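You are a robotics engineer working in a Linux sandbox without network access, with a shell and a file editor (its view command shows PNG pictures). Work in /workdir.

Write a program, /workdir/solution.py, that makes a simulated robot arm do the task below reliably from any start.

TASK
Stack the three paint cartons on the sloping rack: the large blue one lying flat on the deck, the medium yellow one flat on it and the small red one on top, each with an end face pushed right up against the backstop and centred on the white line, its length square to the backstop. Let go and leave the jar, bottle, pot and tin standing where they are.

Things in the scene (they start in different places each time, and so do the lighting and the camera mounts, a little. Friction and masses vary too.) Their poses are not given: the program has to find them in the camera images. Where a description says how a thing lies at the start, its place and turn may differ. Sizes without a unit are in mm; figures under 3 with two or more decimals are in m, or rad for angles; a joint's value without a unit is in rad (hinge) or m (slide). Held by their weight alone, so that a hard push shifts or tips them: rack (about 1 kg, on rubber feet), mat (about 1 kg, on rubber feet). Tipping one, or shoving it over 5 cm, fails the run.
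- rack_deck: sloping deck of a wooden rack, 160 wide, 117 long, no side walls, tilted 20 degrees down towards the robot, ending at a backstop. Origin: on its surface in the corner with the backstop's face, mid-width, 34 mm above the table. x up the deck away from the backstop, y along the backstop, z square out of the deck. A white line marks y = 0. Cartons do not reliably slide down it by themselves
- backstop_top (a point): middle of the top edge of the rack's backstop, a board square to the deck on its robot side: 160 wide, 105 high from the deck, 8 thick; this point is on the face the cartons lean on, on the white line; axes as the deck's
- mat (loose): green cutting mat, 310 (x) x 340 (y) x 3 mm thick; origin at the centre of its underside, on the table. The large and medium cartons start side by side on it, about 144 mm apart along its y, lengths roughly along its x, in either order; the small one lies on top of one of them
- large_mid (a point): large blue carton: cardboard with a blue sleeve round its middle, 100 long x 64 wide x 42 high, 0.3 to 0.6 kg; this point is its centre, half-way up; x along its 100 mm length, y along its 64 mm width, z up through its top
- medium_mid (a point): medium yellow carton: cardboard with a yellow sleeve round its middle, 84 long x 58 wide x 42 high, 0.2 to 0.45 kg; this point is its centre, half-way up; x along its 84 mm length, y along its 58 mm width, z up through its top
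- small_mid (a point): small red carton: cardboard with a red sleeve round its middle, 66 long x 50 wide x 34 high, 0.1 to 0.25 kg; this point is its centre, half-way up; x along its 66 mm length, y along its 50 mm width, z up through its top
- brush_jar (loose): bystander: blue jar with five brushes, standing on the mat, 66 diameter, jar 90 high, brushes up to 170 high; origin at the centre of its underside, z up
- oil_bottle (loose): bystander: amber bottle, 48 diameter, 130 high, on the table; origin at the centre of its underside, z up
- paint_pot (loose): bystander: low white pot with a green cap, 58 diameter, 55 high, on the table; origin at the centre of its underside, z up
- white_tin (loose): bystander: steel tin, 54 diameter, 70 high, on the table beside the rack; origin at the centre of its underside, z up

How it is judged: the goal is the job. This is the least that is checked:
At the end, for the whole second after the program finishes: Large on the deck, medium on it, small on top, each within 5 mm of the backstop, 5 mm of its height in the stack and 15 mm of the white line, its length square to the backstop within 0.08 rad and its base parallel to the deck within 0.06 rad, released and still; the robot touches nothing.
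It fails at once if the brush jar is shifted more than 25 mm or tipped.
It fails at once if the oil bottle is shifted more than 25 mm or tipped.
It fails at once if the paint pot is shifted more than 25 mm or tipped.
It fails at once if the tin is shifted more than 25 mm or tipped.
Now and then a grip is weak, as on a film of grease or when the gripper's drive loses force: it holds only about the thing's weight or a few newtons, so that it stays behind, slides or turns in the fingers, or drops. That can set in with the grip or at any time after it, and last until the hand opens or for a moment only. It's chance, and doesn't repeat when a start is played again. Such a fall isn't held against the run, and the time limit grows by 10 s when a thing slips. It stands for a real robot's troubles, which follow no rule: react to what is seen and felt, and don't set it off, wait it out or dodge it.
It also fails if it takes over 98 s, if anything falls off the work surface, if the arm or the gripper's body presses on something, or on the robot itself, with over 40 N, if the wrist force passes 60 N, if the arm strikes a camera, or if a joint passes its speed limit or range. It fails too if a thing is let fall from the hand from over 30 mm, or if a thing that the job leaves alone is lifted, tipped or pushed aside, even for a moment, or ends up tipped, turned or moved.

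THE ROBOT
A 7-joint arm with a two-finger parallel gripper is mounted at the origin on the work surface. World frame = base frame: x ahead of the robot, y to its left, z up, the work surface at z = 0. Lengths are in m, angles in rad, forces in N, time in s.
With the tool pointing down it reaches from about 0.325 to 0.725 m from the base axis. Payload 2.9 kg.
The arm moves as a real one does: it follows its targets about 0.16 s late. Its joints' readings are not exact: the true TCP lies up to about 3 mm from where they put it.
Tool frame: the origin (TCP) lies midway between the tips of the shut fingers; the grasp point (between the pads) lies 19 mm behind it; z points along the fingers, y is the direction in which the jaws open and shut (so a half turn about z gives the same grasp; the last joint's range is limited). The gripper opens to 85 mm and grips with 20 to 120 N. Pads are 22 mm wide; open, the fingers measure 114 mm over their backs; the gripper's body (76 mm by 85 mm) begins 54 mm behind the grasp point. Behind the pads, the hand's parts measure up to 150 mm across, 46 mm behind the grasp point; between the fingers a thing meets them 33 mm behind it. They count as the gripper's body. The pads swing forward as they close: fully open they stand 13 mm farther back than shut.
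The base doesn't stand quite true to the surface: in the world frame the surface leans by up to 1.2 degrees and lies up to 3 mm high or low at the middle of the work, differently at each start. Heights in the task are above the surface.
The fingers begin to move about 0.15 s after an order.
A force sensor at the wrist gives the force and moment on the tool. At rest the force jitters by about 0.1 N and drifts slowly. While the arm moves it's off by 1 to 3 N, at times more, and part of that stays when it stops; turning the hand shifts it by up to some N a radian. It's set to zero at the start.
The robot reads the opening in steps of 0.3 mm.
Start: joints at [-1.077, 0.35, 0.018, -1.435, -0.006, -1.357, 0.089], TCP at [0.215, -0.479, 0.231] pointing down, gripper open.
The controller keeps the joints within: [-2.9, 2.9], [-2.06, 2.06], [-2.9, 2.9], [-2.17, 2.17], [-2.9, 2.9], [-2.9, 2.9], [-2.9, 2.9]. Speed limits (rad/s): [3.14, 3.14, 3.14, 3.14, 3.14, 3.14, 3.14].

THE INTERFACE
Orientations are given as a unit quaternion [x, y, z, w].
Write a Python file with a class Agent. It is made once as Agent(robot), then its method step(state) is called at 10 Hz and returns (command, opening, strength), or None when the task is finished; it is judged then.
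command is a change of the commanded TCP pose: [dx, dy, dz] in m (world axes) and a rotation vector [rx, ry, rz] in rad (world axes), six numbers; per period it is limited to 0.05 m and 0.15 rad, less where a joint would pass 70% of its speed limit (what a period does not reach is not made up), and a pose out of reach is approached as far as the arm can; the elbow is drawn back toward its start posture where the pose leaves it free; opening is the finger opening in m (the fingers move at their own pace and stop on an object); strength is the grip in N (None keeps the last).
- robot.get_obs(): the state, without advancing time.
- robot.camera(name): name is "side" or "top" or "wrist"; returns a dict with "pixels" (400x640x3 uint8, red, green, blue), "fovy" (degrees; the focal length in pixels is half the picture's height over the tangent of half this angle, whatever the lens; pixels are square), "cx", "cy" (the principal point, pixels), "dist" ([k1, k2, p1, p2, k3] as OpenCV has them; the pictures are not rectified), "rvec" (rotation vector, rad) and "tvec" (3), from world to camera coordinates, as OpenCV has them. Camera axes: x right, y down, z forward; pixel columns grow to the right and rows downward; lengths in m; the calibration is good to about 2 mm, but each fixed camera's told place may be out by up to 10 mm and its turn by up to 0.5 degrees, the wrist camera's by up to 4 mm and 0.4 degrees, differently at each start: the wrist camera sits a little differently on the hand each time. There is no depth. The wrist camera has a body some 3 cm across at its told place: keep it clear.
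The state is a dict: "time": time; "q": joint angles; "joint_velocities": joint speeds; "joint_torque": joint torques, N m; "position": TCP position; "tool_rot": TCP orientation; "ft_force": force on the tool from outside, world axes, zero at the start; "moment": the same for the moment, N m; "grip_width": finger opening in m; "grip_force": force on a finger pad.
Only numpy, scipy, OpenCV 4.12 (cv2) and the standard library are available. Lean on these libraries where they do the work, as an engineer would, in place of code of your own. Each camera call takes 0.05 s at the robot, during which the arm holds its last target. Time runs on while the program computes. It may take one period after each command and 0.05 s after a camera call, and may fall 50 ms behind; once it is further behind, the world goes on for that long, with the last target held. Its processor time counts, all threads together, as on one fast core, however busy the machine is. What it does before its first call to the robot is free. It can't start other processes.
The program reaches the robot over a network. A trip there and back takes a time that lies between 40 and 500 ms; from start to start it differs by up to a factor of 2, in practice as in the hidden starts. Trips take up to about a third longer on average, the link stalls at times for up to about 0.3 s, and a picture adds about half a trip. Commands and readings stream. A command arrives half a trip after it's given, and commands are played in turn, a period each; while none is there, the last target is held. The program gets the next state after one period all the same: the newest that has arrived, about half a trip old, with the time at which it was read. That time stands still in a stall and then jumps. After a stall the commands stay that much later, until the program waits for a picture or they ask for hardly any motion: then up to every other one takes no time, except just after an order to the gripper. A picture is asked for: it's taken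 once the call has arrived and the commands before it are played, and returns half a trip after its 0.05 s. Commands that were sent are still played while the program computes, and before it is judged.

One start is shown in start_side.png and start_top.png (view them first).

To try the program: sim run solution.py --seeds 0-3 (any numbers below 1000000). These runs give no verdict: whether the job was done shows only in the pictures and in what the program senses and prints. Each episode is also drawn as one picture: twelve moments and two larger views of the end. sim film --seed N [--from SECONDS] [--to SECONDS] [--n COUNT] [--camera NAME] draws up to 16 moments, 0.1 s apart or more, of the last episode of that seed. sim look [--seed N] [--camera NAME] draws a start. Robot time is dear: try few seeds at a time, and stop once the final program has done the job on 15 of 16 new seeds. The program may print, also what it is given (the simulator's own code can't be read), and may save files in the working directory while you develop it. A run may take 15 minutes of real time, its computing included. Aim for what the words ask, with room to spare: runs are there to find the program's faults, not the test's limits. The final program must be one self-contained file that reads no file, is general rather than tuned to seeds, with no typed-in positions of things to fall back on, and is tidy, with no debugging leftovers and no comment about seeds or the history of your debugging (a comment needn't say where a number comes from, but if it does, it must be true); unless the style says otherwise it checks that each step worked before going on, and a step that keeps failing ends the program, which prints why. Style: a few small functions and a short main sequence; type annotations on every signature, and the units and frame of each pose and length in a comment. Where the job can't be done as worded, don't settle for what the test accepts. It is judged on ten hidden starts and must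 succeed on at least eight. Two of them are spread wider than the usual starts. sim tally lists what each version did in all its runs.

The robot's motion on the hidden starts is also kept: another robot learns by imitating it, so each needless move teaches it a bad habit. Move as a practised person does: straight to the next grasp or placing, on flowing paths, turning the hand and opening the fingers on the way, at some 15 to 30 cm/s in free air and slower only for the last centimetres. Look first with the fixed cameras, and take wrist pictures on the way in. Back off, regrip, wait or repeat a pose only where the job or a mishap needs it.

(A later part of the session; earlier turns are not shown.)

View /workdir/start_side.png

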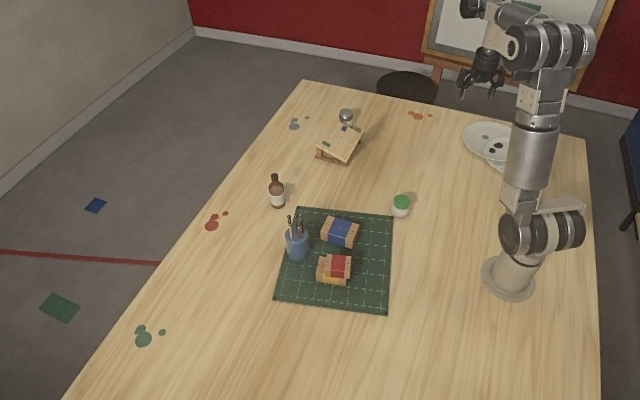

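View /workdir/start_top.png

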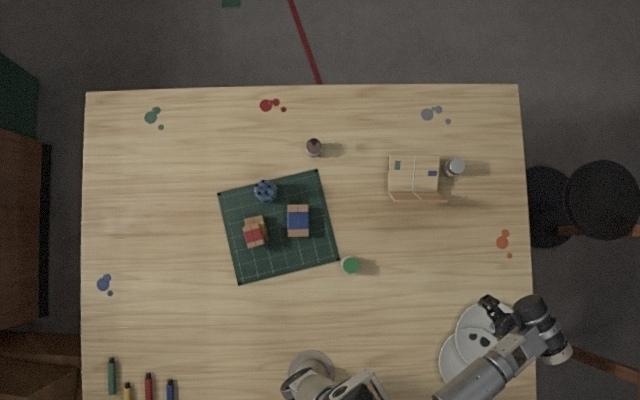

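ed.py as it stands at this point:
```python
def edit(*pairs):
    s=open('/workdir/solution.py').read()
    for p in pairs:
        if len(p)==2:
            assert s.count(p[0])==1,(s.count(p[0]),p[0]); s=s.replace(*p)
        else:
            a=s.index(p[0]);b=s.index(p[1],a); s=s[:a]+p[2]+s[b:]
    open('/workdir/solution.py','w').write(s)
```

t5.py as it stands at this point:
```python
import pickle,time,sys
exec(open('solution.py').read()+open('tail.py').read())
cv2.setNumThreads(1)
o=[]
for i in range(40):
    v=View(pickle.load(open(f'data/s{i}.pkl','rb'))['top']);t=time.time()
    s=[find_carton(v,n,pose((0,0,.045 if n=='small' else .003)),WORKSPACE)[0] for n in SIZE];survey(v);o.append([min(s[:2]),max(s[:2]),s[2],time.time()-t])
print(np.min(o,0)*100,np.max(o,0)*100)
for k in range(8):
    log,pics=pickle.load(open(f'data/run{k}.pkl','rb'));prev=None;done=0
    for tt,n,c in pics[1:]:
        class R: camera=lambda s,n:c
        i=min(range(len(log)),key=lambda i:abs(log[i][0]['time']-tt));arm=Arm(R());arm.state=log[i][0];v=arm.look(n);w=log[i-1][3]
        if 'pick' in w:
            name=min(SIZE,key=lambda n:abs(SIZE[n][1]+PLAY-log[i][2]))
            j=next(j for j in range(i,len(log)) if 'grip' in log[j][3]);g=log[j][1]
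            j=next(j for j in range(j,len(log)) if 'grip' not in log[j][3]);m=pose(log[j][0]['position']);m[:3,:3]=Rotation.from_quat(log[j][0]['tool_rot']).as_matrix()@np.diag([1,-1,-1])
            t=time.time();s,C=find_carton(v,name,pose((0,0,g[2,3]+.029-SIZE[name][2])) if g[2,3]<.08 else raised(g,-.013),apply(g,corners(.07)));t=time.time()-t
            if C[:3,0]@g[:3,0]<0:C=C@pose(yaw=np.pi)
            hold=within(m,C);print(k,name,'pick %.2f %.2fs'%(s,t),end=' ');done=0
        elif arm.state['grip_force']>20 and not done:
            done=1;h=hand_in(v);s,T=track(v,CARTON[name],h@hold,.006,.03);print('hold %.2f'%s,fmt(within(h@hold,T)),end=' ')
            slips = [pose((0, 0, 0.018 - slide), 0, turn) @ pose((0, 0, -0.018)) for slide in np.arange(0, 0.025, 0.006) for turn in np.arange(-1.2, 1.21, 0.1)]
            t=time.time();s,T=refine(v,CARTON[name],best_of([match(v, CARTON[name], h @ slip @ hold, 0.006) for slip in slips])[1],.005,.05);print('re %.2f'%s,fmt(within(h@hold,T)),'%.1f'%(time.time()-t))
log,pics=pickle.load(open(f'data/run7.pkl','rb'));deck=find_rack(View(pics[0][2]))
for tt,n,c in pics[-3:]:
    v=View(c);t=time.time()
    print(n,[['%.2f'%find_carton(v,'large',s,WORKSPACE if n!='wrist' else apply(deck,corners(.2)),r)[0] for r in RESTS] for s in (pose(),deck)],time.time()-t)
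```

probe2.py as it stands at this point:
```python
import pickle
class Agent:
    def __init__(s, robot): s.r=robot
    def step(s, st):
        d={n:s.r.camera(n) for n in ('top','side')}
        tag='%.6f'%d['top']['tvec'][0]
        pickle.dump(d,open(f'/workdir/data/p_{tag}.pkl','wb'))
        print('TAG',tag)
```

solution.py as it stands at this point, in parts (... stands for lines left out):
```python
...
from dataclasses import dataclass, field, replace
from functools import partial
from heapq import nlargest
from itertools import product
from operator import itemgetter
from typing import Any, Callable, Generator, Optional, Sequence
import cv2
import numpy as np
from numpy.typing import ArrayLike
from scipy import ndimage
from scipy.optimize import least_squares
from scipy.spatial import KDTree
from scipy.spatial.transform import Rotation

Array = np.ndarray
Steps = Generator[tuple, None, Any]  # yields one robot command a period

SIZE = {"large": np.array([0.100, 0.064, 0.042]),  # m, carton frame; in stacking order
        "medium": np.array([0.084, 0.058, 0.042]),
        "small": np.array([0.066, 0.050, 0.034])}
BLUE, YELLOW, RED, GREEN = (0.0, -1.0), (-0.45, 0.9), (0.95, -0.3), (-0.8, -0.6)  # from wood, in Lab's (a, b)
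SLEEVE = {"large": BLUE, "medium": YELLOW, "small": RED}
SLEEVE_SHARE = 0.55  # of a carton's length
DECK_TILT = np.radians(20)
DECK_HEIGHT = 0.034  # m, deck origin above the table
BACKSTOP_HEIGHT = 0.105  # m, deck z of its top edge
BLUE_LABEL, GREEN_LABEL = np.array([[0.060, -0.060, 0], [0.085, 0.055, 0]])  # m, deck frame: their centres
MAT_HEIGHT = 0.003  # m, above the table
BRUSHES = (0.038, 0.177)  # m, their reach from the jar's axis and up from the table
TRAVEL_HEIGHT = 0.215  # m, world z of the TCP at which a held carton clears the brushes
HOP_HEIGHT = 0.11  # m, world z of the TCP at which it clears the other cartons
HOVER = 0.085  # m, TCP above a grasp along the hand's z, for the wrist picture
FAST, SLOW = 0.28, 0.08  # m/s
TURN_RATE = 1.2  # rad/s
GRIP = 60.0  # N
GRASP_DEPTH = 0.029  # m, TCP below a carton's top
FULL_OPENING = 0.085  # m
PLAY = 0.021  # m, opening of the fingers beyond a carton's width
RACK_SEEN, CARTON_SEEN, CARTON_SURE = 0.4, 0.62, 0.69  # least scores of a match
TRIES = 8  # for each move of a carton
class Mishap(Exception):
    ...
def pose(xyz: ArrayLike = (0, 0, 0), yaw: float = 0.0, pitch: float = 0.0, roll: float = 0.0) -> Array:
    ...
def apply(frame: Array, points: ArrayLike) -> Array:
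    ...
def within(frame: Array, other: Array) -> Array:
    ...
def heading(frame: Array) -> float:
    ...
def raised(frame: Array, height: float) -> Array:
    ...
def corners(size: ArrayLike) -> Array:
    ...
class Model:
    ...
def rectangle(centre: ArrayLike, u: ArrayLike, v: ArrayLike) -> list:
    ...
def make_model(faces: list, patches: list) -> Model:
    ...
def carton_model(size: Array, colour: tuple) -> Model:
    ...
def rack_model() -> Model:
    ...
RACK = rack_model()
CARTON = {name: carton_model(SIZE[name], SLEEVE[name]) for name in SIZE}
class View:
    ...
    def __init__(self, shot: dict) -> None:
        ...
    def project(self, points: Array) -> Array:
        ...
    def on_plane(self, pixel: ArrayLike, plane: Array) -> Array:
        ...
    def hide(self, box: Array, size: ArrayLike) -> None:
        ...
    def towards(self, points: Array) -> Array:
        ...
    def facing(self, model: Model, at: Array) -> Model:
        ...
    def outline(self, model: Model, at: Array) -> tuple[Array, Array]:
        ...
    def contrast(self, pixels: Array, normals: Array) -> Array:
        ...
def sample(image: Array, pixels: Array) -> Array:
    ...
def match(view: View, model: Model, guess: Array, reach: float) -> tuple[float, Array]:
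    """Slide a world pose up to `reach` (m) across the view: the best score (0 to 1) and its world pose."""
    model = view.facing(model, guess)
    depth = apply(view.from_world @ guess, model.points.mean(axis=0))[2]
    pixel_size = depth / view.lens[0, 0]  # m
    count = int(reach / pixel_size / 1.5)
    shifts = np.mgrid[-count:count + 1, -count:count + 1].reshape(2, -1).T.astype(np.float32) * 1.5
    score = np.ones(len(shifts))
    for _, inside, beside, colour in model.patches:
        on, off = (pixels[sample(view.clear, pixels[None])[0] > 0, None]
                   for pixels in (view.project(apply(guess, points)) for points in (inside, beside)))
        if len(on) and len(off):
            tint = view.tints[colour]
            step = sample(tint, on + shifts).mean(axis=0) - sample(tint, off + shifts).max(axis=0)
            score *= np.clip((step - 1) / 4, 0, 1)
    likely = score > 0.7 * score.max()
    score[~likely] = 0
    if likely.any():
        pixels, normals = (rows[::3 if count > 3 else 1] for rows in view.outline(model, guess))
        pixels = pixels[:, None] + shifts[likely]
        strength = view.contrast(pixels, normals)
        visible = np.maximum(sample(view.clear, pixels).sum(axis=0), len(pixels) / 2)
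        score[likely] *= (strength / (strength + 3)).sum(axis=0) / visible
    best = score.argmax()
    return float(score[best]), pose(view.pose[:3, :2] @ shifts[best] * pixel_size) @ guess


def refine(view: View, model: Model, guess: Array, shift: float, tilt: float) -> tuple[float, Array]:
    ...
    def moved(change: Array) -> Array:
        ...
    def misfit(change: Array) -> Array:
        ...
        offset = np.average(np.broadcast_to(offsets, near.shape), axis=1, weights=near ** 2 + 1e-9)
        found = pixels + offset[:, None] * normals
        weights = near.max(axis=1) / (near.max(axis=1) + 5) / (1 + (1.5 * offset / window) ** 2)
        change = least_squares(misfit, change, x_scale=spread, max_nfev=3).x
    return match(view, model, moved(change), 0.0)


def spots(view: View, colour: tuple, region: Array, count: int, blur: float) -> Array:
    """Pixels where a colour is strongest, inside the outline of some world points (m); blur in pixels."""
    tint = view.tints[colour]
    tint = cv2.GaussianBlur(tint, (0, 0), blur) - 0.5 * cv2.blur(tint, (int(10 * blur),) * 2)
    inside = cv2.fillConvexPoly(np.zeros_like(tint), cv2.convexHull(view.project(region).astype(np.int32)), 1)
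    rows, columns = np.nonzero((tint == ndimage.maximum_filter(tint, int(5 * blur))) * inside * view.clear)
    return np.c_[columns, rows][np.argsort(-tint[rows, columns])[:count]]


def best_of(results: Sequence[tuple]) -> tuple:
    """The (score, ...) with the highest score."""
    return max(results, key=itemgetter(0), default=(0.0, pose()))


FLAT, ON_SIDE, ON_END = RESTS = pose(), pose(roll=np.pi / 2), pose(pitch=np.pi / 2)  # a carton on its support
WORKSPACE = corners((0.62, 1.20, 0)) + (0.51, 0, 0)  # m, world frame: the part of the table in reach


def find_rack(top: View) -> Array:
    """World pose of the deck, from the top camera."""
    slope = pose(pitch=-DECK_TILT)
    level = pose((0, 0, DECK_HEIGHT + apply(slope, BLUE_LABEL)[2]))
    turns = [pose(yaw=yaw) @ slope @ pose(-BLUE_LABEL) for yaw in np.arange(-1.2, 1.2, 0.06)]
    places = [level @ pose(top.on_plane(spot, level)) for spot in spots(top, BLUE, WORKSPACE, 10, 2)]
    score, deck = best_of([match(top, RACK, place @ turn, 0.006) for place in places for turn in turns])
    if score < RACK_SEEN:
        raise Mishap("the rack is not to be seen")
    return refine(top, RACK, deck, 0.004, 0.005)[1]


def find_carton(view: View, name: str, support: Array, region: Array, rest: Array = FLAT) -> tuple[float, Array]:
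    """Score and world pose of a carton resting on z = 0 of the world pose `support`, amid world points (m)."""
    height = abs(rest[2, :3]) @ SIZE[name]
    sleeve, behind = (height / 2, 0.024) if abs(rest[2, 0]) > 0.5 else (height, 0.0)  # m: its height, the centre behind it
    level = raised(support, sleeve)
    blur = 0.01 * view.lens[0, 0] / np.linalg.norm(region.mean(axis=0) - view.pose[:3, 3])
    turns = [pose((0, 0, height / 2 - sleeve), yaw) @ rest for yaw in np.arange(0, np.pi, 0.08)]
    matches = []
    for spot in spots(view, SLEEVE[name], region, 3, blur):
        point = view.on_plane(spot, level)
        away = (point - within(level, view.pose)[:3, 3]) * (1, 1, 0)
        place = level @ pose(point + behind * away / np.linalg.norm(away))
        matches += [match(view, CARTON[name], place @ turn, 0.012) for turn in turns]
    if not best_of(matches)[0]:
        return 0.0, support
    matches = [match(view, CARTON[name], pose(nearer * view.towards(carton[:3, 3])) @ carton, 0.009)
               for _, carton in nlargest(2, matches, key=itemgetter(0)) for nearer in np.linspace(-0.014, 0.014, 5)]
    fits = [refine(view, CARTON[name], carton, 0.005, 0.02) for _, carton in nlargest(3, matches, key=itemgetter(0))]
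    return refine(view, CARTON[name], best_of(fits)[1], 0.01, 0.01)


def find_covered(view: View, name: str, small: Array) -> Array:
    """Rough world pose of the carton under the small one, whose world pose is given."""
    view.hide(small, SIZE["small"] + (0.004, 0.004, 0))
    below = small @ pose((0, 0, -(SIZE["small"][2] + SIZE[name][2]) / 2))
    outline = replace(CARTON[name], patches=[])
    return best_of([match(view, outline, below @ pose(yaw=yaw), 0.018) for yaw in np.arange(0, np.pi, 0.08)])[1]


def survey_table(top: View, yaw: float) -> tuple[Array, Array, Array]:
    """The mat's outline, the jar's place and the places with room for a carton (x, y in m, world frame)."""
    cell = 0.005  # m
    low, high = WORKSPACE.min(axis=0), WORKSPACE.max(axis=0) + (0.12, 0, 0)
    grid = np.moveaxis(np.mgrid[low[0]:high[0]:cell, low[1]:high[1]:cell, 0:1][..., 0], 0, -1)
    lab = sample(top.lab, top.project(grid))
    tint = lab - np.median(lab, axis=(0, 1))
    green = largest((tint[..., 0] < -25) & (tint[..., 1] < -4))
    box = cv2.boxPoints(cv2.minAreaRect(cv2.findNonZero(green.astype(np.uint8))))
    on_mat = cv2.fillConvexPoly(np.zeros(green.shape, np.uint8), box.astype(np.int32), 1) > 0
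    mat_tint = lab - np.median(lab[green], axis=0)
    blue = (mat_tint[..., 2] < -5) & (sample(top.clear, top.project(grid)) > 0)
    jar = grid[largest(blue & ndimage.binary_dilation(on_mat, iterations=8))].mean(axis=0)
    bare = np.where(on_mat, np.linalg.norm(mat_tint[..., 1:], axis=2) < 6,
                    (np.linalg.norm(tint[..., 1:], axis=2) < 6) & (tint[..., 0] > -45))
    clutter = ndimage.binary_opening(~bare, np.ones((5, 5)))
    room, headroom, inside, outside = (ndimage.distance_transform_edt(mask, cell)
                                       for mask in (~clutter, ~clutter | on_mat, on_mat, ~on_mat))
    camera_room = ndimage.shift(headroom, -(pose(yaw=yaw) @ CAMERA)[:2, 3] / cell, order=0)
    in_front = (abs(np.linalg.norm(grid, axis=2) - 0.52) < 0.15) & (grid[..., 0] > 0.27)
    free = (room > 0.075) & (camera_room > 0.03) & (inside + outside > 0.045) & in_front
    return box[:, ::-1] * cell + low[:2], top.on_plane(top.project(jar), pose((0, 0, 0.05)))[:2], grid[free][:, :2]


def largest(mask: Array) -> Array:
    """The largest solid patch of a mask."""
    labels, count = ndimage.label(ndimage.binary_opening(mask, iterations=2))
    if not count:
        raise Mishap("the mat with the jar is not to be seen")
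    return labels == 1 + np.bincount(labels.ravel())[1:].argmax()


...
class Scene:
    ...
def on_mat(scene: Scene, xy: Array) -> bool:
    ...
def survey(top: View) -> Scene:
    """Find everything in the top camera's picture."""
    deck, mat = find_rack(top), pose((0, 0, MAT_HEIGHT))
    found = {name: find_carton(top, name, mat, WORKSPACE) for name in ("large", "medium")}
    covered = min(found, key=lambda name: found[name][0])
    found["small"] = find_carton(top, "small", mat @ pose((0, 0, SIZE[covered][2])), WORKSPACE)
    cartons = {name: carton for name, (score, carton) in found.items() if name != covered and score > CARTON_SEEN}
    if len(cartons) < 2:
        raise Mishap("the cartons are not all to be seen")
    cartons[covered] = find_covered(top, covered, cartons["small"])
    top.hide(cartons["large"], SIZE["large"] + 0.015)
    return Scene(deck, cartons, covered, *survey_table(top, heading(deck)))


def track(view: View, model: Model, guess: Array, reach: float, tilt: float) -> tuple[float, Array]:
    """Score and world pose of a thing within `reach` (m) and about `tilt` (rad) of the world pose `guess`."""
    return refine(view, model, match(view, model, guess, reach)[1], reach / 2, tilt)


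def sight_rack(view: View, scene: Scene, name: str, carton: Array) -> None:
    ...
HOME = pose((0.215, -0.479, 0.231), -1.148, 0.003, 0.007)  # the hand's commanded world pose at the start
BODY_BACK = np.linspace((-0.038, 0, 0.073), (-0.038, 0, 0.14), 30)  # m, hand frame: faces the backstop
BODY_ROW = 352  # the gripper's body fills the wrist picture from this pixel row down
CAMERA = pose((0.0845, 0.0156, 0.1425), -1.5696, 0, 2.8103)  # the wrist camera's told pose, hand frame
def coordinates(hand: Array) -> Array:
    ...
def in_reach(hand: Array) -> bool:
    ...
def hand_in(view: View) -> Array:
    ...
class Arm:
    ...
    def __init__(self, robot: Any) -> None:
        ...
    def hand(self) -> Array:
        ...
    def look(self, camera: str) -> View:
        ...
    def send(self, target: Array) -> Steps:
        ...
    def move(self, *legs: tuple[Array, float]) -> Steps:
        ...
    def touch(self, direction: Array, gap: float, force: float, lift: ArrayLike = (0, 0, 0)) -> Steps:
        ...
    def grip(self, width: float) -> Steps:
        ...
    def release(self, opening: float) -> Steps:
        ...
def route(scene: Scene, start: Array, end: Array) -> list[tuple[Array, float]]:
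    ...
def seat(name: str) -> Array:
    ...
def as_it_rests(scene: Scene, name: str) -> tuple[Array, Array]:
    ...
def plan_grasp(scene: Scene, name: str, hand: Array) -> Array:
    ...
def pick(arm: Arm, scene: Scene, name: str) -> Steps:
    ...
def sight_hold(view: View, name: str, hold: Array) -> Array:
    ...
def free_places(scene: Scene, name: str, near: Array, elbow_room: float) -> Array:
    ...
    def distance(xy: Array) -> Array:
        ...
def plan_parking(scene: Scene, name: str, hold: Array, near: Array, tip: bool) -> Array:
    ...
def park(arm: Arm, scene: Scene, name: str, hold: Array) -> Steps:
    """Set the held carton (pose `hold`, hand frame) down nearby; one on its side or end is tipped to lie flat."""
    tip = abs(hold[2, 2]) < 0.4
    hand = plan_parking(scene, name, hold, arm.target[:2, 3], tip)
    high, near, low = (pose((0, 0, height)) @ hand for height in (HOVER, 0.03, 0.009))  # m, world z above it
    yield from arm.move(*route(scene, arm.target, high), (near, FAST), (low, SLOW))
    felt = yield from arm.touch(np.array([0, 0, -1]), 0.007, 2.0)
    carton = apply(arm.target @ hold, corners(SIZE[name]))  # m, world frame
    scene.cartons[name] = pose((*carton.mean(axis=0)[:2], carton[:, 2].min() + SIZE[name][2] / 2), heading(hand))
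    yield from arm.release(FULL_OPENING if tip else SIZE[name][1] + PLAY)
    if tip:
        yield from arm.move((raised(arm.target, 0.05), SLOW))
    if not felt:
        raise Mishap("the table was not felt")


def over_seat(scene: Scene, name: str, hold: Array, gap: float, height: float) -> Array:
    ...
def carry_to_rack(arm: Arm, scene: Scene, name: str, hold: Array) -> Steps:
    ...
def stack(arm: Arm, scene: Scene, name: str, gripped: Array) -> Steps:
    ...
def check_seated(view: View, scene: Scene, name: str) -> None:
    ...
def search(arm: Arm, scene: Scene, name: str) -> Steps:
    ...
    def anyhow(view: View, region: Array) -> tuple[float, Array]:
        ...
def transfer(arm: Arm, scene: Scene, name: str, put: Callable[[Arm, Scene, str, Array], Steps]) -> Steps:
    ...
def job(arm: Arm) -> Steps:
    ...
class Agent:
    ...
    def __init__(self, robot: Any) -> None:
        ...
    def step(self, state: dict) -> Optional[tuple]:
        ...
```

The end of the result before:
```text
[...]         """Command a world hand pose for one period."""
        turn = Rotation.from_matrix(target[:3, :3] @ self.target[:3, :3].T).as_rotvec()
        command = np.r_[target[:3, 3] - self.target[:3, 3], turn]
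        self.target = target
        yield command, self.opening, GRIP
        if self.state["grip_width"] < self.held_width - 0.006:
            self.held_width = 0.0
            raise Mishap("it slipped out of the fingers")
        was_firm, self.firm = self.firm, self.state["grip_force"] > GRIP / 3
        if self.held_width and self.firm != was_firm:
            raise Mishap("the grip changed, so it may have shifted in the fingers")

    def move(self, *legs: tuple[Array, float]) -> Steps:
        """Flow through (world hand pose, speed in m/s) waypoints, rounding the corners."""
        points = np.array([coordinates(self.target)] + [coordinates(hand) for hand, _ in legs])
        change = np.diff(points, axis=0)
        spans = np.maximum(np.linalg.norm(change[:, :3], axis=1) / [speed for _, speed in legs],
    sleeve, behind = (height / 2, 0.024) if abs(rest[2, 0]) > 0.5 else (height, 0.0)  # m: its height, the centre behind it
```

```bash
cd /workdir; python3 - <<'E'
from ed import edit
edit(("    sleeve, behind = (height / 2, 0.024) if abs(rest[2, 0]) > 0.5 else (height, 0.0)  # m: its height, the centre behind it","    on_end = abs(rest[2, 0]) > 0.5\n    sleeve, behind = (height / 2, 0.024) if on_end else (height, 0.0)  # m: its height, and the centre behind it"),
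("FLAT, ON_SIDE, ON_END = RESTS = pose(), pose(roll=np.pi / 2), pose(pitch=np.pi / 2)  # a carton on its support","FLAT = pose()\nRESTS = FLAT, pose(roll=np.pi / 2), pose(pitch=np.pi / 2)  # a carton flat, on its side, on its end; support's frame"),
("(np.array([0, 0, -1]), 0.007,","(np.array([0, 0, -1]), 0.006,"),
("the places with room for a carton (x, y in m, world frame)","those with room for a hand at `yaw` (x, y in m, world frame)"))
s=open('solution.py').read();a=s.index('def survey_table');b=s.index('def largest')
open('solution.py','w').write(s[:a]+s[a:b].replace('on_mat','mat')+s[b:])
E
sim run solution.py --seeds 1000-1007
```

```text
seed 1000: ran (57.71 s, 6.16 s of it while the program computed)
  peaks (forces smoothed over 0.04 s; joint_speed as a share of its limit): {'wrist_N': 13.55, 'joint_speed': 0.36}
  printed:
    large carton seen -0.2 mm from the backstop, 1.8 mm from the line, turned -0.002 rad
    23.1 s, medium carton: it is not where it was
    medium carton seen 0.3 mm from the backstop, 1.0 mm from the line, turned 0.002 rad
    small carton seen -0.3 mm from the backstop, 1.1 mm from the line, turned -0.004 rad
seed 1001: ran (57.48 s, 2.82 s of it while the program computed)
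  peaks (forces smoothed over 0.04 s; joint_speed as a share of its limit): {'wrist_N': 20.52, 'joint_speed': 0.38}
  printed:
    6.4 s, small carton: the grip changed, so it may have shifted in the fingers
    7.1 s, small carton: it slipped out of the fingers
    11.7 s, small carton: the grip changed, so it may have shifted in the fingers
    12.1 s, small carton: it slipped out of the fingers
    large carton seen 0.6 mm from the backstop, 2.6 mm from the line, turned 0.006 rad
    medium carton seen 1.5 mm from the backstop, 0.2 mm from the line, turned -0.010 rad
    small carton seen -0.0 mm from the backstop, 1.4 mm from the line, turned 0.002 rad
seed 1002: ran (45.23 s, 0.73 s of it while the program computed)
  peaks (forces smoothed over 0.04 s; joint_speed as a share of its limit): {'wrist_N': 21.92, 'joint_speed': 0.31}
  printed:
    large carton seen 0.8 mm from the backstop, 3.9 mm from the line, turned -0.004 rad
    medium carton seen 0.8 mm from the backstop, 1.6 mm from the line, turned 0.004 rad
    small carton seen 0.5 mm from the backstop, 2.7 mm from the line, turned -0.011 rad
seed 1003: ran (48.07 s, 0.69 s of it while the program computed)
  peaks (forces smoothed over 0.04 s; joint_speed as a share of its limit): {'wrist_N': 20.39, 'joint_speed': 0.5}
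  printed:
    large carton seen 0.1 mm from the backstop, 2.2 mm from the line, turned -0.014 rad
    medium carton seen 1.1 mm from the backstop, 1.2 mm from the line, turned -0.019 rad
    small carton seen 0.2 mm from the backstop, 0.3 mm from the line, turned -0.020 rad
seed 1004: ran (46.41 s, 0.66 s of it while the program computed)
  peaks (forces smoothed over 0.04 s; joint_speed as a share of its limit): {'wrist_N': 17.99, 'joint_speed': 0.49}
  printed:
    large carton seen -0.3 mm from the backstop, 2.5 mm from the line, turned -0.005 rad
    medium carton seen -0.7 mm from the backstop, 1.2 mm from the line, turned 0.003 rad
    small carton seen -0.1 mm from the backstop, 1.4 mm from the line, turned -0.022 rad
seed 1005: ran (46.44 s, 0.56 s of it while the program computed)
  peaks (forces smoothed over 0.04 s; joint_speed as a share of its limit): {'wrist_N': 16.29, 'joint_speed': 0.34}
  printed:
    large carton seen 1.0 mm from the backstop, 0.8 mm from the line, turned -0.009 rad
    medium carton seen 1.9 mm from the backstop, -0.2 mm from the line, turned -0.002 rad
    small carton seen 0.9 mm from the backstop, 0.5 mm from the line, turned 0.000 rad
seed 1006: ran (43.6 s, 0.58 s of it while the program computed)
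  peaks (forces smoothed over 0.04 s; joint_speed as a share of its limit): {'wrist_N': 14.56, 'joint_speed': 0.35}
  printed:
    large carton seen 0.1 mm from the backstop, 3.1 mm from the line, turned -0.003 rad
    medium carton seen 0.2 mm from the backstop, -1.2 mm from the line, turned -0.002 rad
    small carton seen -0.1 mm from the backstop, -1.8 mm from the line, turned -0.010 rad
seed 1007: ran (45.51 s, 0.72 s of it while the program computed)
  peaks (forces smoothed over 0.04 s; joint_speed as a share of its limit): {'wrist_N': 13.4, 'joint_speed': 0.35}
  printed:
    large carton seen 0.4 mm from the backstop, 3.3 mm from the line, turned -0.014 rad
    medium carton seen 0.5 mm from the backstop, 2.4 mm from the line, turned -0.008 rad
    small carton seen 0.2 mm from the backstop, 3.1 mm from the line, turned 0.004 rad
seed 1000 drawn, picture: /workdir/pics/film_76_1000.png
seed 1001 drawn, picture: /workdir/pics/film_76_1001.png
seed 1002 drawn, picture: /workdir/pics/film_76_1002.png
seed 1003 drawn, picture: /workdir/pics/film_76_1003.png
seed 1004 drawn, picture: /workdir/pics/film_76_1004.png
seed 1005 drawn, picture: /workdir/pics/film_76_1005.png
seed 1006 drawn, picture: /workdir/pics/film_76_1006.png
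seed 1007 drawn, picture: /workdir/pics/film_76_1007.png
8 run
```

```bash
cd /workdir; sim film --seed 1000 --from 16 --to 38 --n 12 --camera wrist | awk '{print $2}' | xargs -I{} cp {} pics/a.png
```

View /workdir/pics/a.png

View /workdir/pics/film_76_1000.png

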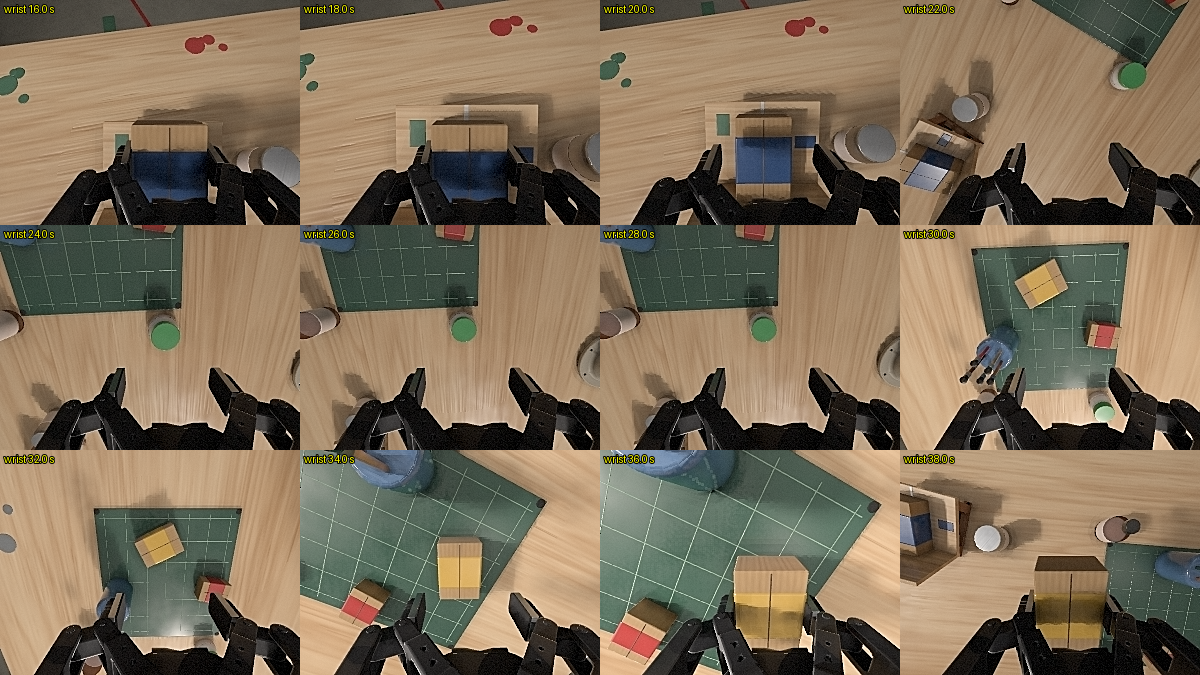

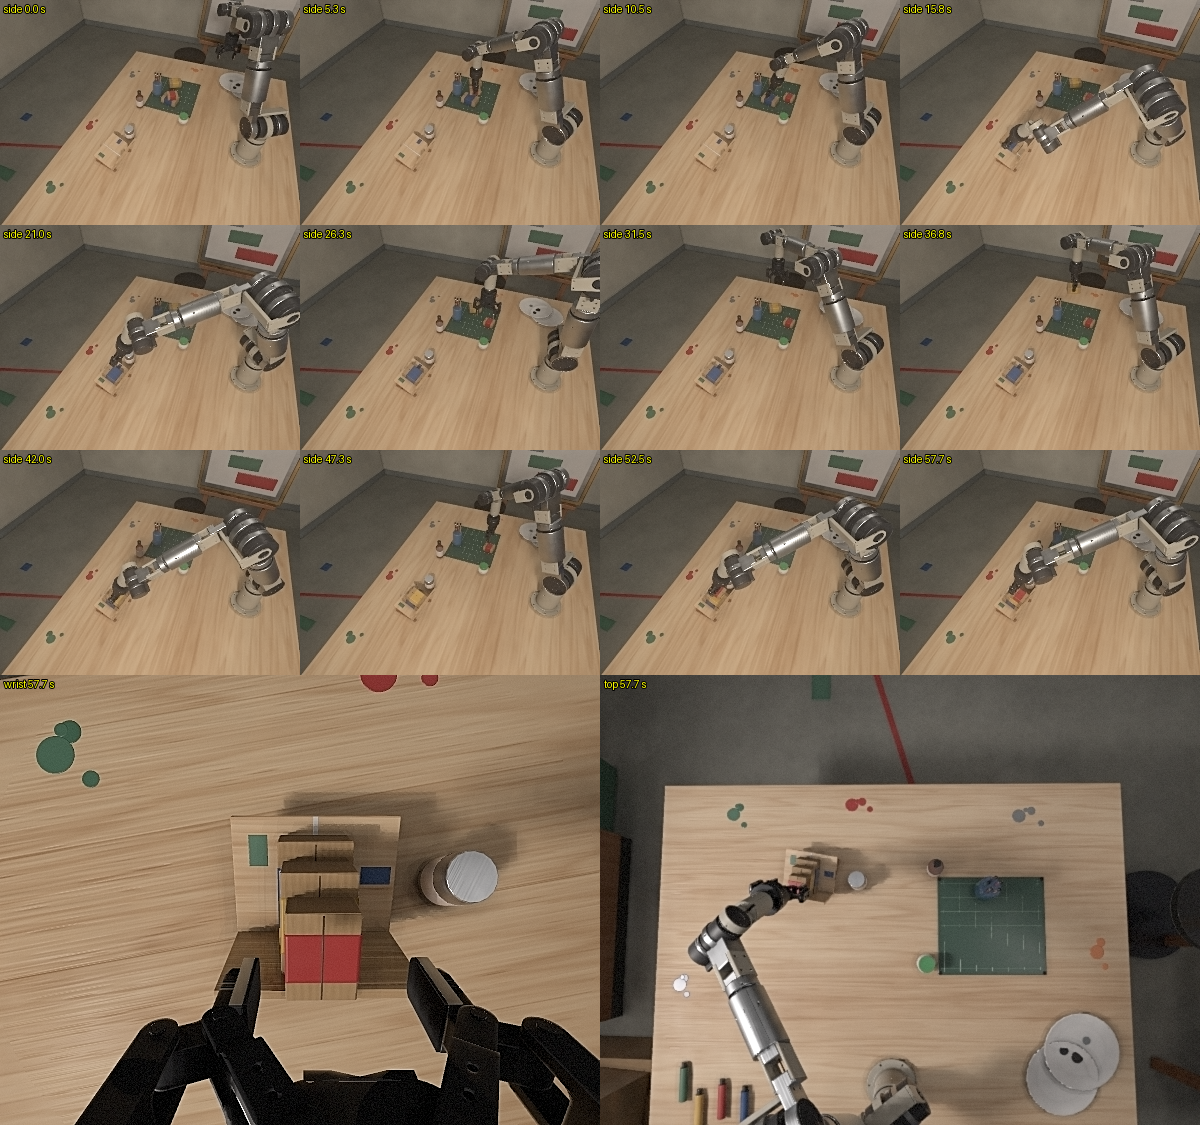

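```bash
cd /workdir; sim run probe2.py --seeds 1000 > o.txt; mv data/p_$(grep TAG o.txt | awk '{print $2}').pkl data/s40.pkl
cat > t8.py <<'E'
import pickle
exec(open('solution.py').read()+open('tail.py').read())
v=View(pickle.load(open('data/s40.pkl','rb'))['top'])
for n in SIZE:
    s,C=find_carton(v,n,pose((0,0,.045 if n=='small' else .003)),WORKSPACE);print(n,s,fmt(C))
for p in spots(v,YELLOW,WORKSPACE,8,3.1):
    x=v.on_plane(p,pose((0,0,.045)));s,C=find_carton(v,'medium',pose((0,0,.003)),x+corners(.02));print(x*1e3,v.lab[p[1],p[0]],s,fmt(C))
cv2.imwrite('pics/a.png',cv2.resize(np.hstack([cv2.cvtColor(v.lab.astype(np.uint8),cv2.COLOR_Lab2BGR)[190:330,320:500],cv2.applyColorMap(np.clip((v.tints[YELLOW]-55)*8,0,255).astype(np.uint8),2)[190:330,320:500]]),None,fx=4,fy=4))
E
python3 t8.py
```

View /workdir/pics/a.png

```text
large 0.6250403523445129 [631.5 114.1  -1.1 103.    0.5  -0.9]
medium 0.7022797465324402 [ 377.6 -111.1   10.3   87.2   -0.    -0. ]
small 0.7915763854980469 [ 481.1 -233.2   81.5   25.7   -0.3   -0.9]
[ 369.6 -105.4    0. ] [118.5 104.  144.6] 0.7022797465324402 [ 377.6 -111.1   10.3   87.2   -0.    -0. ]
[ 501.6 -392.8    0. ] [144.6 132.8 154.4] 0.0 [0. 0. 3. 0. 0. 0.]
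[ 664.2 -322.1    0. ] [143.8 133.1 144. ] 0.0 [0. 0. 3. 0. 0. 0.]
[689.5 215.7   0. ] [167.6 133.2 144.9] 0.01638626295857648 [685.6 206.9  25.1  -5.4  -0.    4. ]
[ 533.9 -245.9    0. ] [112.9 133.1 143.3] 0.33014998520275185 [ 542.3 -248.1   23.9  165.4    0.1   -0.2]
[679.2  85.1   0. ] [153.8 133.3 144. ] 0.0 [0. 0. 3. 0. 0. 0.]
[ 440.7 -112.5    0. ] [154.4 133.1 144.9] 0.0 [0. 0. 3. 0. 0. 0.]
[ 317.2 -182.1    0. ] [135.4 134.1 145. ] 0.0 [0. 0. 3. 0. 0. 0.]
```

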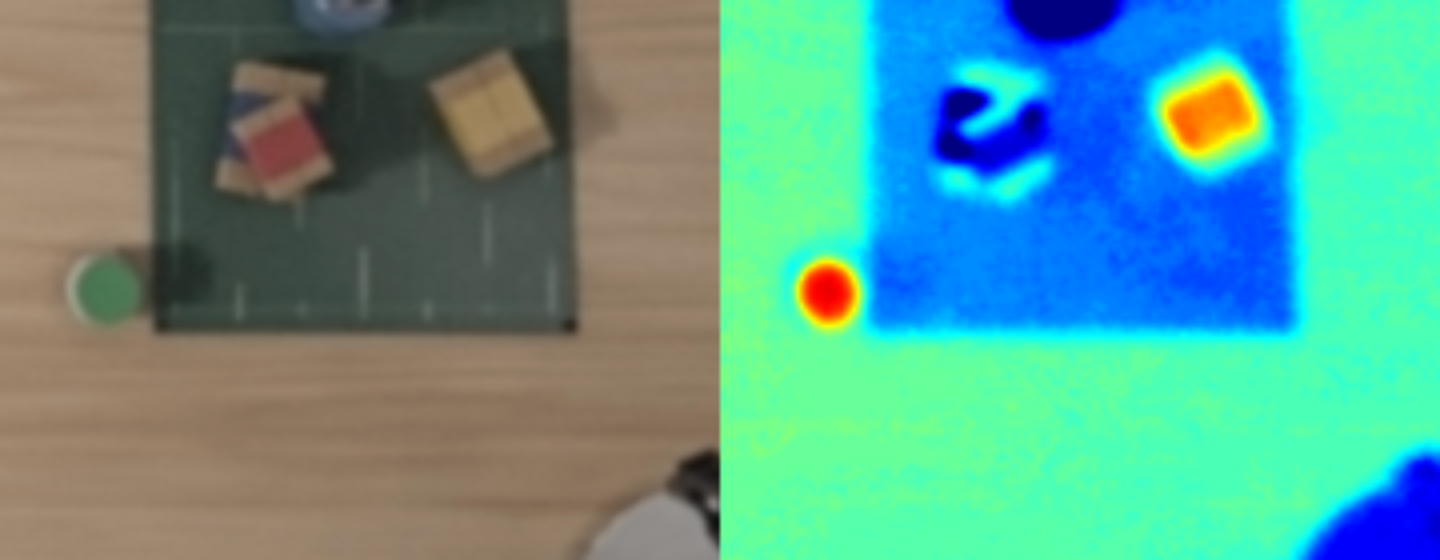

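```bash
cd /workdir; export OMP_NUM_THREADS=1
sed -i "s/('top','side')/('top',)/" probe2.py; sim run probe2.py --seeds 41-79 > o.txt; i=41; for t in $(grep TAG o.txt | awk '{print $2}'); do mv data/p_$t.pkl data/s$i.pkl; i=$((i+1)); done
cat > t9.py <<'E'
import pickle
exec(open('solution.py').read()+open('tail.py').read())
cv2.setNumThreads(1)
def one(i):
    c=pickle.load(open(f'data/s{i}.pkl','rb'))['top'];rng=np.random.default_rng(i);v=View(c);ref=survey(v);bad=[]
    im=cv2.cvtColor(v.lab.astype(np.uint8),cv2.COLOR_Lab2BGR)
    P=lambda xy,z=0:np.round(v.project(np.c_[xy,np.full(len(xy),z)])).astype(int)
    cv2.polylines(im,[P(ref.mat[:,:2])],True,(0,0,255));cv2.circle(im,tuple(P([ref.jar],.09)[0]),11,(0,255,255))
    cv2.circle(im,tuple(P([plan_parking(ref,'small',pose((0,0,.012)),ref.cartons['small'][:2,3],False)[:2,3]])[0]),12,(255,255,0))
    for m,T in [(CARTON[n],ref.cartons[n]) for n in SIZE]+[(RACK,ref.deck)]:
        for p in v.outline(v.facing(m,T),T)[0]: cv2.circle(im,tuple(np.round(p).astype(int)),0,(0,255,0))
    for k in range(4):
        p=c['pixels'].astype(float);g=p.mean(2,keepdims=True)
        p=(g+(p-g)*rng.uniform(.8,1.15))*rng.uniform(.7,1.25)*rng.uniform(.95,1.05,3)+rng.normal(0,3,p.shape)
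        try:
            s=survey(View(dict(c,pixels=p.clip(0,255).astype(np.uint8))))
            e=[np.linalg.norm(s.cartons[n][:2,3]-ref.cartons[n][:2,3]) for n in SIZE if n!=ref.covered]+[np.linalg.norm(s.jar-ref.jar),np.linalg.norm(s.deck[:3,3]-ref.deck[:3,3])]
            if s.covered!=ref.covered or max(e)>.009: bad.append((i,s.covered==ref.covered,np.array(e)*1e3))
        except Mishap as e: bad.append((i,e))
    return im[105:315,135:505],bad,[ref.cartons[n][2,3]*1e3 for n in SIZE]
from multiprocessing import Pool
r=Pool(4).map(one,range(80));print(*sum([x[1] for x in r],[]),sep='\n');z=[x[2] for x in r];print('z',np.min(z,0),np.max(z,0))
ims=[x[0] for x in r[40:]];cv2.imwrite('pics/a.png',np.vstack([np.hstack(ims[i*5:i*5+5]) for i in range(8)]))
E
python3 - <<'E'
from ed import edit
edit(("(-0.45, 0.9)","(-0.25, 0.97)"),
("    return np.c_[columns, rows][np","def best_of",'''    centres, size = [], int(4 * blur) * 2 + 1
    for peak in np.c_[columns, rows][np.argsort(-tint[rows, columns])[:count]].astype(float):
        window = cv2.getRectSubPix(tint, (size, size), tuple(peak))
        patches, _ = ndimage.label(window >= min(0, np.median(window) - tint[int(peak[1]), int(peak[0])]) * 0.4
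                                   + window[size // 2, size // 2])
        centres.append(peak + ndimage.center_of_mass(patches == patches[size // 2, size // 2])[::-1] - size // 2)
    return centres


'''),
("    centres, size = ","def best_of",'''    peaks = np.c_[columns, rows][np.argsort(-tint[rows, columns])[:count]]
    return [middle(tint, peak, int(4 * blur)) for peak in peaks]


def middle(image: Array, peak: Array, radius: int) -> Array:
    """The middle of the plateau within `radius` of a peak of the image (all in pixels)."""
    window = cv2.getRectSubPix(image, (2 * radius + 1,) * 2, peak.astype(float))
    fall = window[radius, radius] - window
    labels, _ = ndimage.label(fall <= 0.4 * abs(np.median(fall)))
    return peak + ndimage.center_of_mass(labels == labels[radius, radius])[::-1] - radius


'''),
("blur: float) -> Array:","blur: float) -> list[Array]:"),
("    likely = score > 0.7","    best = score.argmax()",'''    if not score.any():
        return 0.0, guess
    likely = score > 0.7 * score.max()
    shifts = shifts[likely]
    pixels, normals = (rows[::3 if count > 3 else 1] for rows in view.outline(model, guess))
    pixels = pixels[:, None] + shifts
    strength = view.contrast(pixels, normals)
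    visible = np.maximum(sample(view.clear, pixels).sum(axis=0), len(pixels) / 2)
    score = score[likely] * (strength / (strength + 3)).sum(axis=0) / visible
'''),
("def survey_table(","def largest",'''def find_mat(top: View) -> tuple[Array, Array]:
    """The mat's corners (m, world x, y) and its cells in GRID."""
    lab = sample(top.lab, top.project(GRID))
    tint = lab - np.median(lab, axis=(0, 1))
    green = largest((tint[..., 0] < -15) & (tint[..., 1] < -4))
    box = cv2.boxPoints(cv2.minAreaRect(cv2.findNonZero(green.astype(np.uint8))))
    cells = cv2.fillConvexPoly(np.zeros(green.shape, np.uint8), box.astype(np.int32), 1) > 0
    return box[:, ::-1] * CELL + GRID[0, 0, :2], cells


def find_jar(top: View, mat: Array) -> Array:
    """The jar's place (m, world x, y): the largest blue thing at the mat's cells that is not masked in the view."""
    blue, clear = (sample(image, top.project(GRID)) for image in (top.tints[BLUE], top.clear))
    jar = largest((blue > np.median(blue[mat]) + 5) & (clear > 0) & ndimage.binary_dilation(mat, iterations=8))
    return top.on_plane(top.project(GRID[jar].mean(axis=0)), pose((0, 0, 0.05)))[:2]


def find_room(top: View, mat: Array, yaw: float) -> Array:
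    """Places (m, world x, y) on or off the mat's cells with room for a carton in a hand turned by `yaw` (rad)."""
    lab = sample(top.lab, top.project(GRID))
    tint = lab - np.where(mat[..., None], np.median(lab[mat], axis=0), np.median(lab[~mat], axis=0))
    bare = (np.linalg.norm(tint[..., 1:], axis=2) < 6) & (mat | (tint[..., 0] > -45))
    clutter = ndimage.binary_opening(~bare, np.ones((5, 5)))
    room, headroom, inside, outside = (ndimage.distance_transform_edt(mask, CELL)
                                       for mask in (~clutter, ~clutter | mat, mat, ~mat))
    camera_room = ndimage.shift(headroom, -(pose(yaw=yaw) @ CAMERA)[:2, 3] / CELL, order=0)
    in_front = (abs(np.linalg.norm(GRID, axis=2) - 0.52) < 0.15) & (GRID[..., 0] > 0.27)
    return GRID[(room > 0.075) & (camera_room > 0.03) & (inside + outside > 0.045) & in_front][:, :2]


'''),
("\n\ndef find_rack","CELL = 0.005  # m\nGRID = np.moveaxis(np.mgrid[0.2:0.94:CELL, -0.6:0.6:CELL, 0:1][..., 0], 0, -1)  # m, world frame: the table's map\n\n\ndef find_rack"),
("    deck, mat = find_rack","def track(",'''    deck, (mat, cells) = find_rack(top), find_mat(top)
    scores, cartons = {}, {}
    for name, under in (("large", 0), ("medium", 0), ("small", SIZE["large"][2])):  # m, above the mat
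        support = pose((0, 0, MAT_HEIGHT + under))
        scores[name], seen = find_carton(top, name, support, np.c_[mat, np.full(4, 0.05)])
        level = raised(support, SIZE[name][2] / 2)  # from afar its height is better known than seen
        cartons[name] = level @ pose(top.on_plane(top.project(seen[:3, 3]), level), heading(seen))
    covered, uncovered = sorted(("large", "medium"), key=scores.get)
    if min(scores[uncovered], scores["small"]) < CARTON_SEEN:
        raise Mishap("the cartons are not all to be seen")
    cartons[covered] = find_covered(top, covered, cartons["small"])
    top.hide(cartons["large"], SIZE["large"] + 0.015)
    return Scene(deck, cartons, covered, mat, find_jar(top, cells), find_room(top, cells, heading(deck)))


'''))
E
python3 t9.py; python3 t7.py;  python3 t5.py 2>&1| grep -o 'medium pick [0-9.]* [0-9.]*s hold [0-9.]*' | awk '{printf "%s ",$NF}'
```

View /workdir/pics/a.png

```text
(11, Mishap('the cartons are not all to be seen'))
(11, Mishap('the cartons are not all to be seen'))
(12, Mishap('the cartons are not all to be seen'))
(12, Mishap('the cartons are not all to be seen'))
(14, Mishap('the cartons are not all to be seen'))
(19, Mishap('the cartons are not all to be seen'))
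(20, Mishap('the mat with the jar is not to be seen'))
(20, Mishap('the cartons are not all to be seen'))
(20, Mishap('the cartons are not all to be seen'))
(21, Mishap('the cartons are not all to be seen'))
(22, Mishap('the cartons are not all to be seen'))
(30, Mishap('the cartons are not all to be seen'))
(35, Mishap('the cartons are not all to be seen'))
(44, Mishap('the cartons are not all to be seen'))
(46, Mishap('the cartons are not all to be seen'))
(54, True, array([ 0. ,  0.5, 11.2,  0.1]))
(58, Mishap('the cartons are not all to be seen'))
(60, Mishap('the cartons are not all to be seen'))
(70, Mishap('the cartons are not all to be seen'))
(70, Mishap('the cartons are not all to be seen'))
(78, Mishap('the cartons are not all to be seen'))
(79, Mishap('the cartons are not all to be seen'))
z [22.3 23.  62. ] [25.5 25.3 62. ]
255 min best 0.75628778208857 err>3 []
[-0.   1.5] [ 0.6 -0.5] [0.2 0.6] | [76.2 88.  88. ] [70.9 83.7 86.2]
[ 0.7 -1.5] [ 0.9 -1.9] [0.3 0.2] | [64.3 68.8 73.6] [68.  68.2 81.4]
[0.2 1.9] [0.6 1.4] FAIL [4.4 0.2] [1.  1.3] | [64.8 72.  80.9]
[0.  1.4] [ 0.3 -1.2] [0.1 0.3] | [64.3 64.5 81.8]
[-0.2  3.4] [ 1.2 -0.3] [0.3 1.9] | [62.8 63.  84.1]
[1.5 0.3] [ 1.3 -0.7] [1.2 1.6] | [66.9 71.5 71.8] [64.5 74.7 75.5]
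[0.3 1.1] [ 0.3 -0.6] [0.1 1.1] | [74.6 85.8 85.9] [62.2 65.  84.6]
[0.1 3.2] [ 1.2 -0.9] [0.6 1.8] | [69.9 71.9 89.7] [72.8 72.9 83. ]
[0.3 1. ] [ 1.4 -1.9] [0.9 0. ] | [72.2 78.2 83.7]
[ 3.8 -1.2] FAIL [ 7.6 -2.8] FAIL [ 7.4 -2.6] FAIL [6.8 0.4] | [57.  58.6 70.1] [58.4 63.2 77. ]
[ 8.4 76.7 73.7 13.5] [69.9 86.2 85.1 75.2]
0.79 0.70 0.76 0.72 0.73 0.74 0.76 0.78
```

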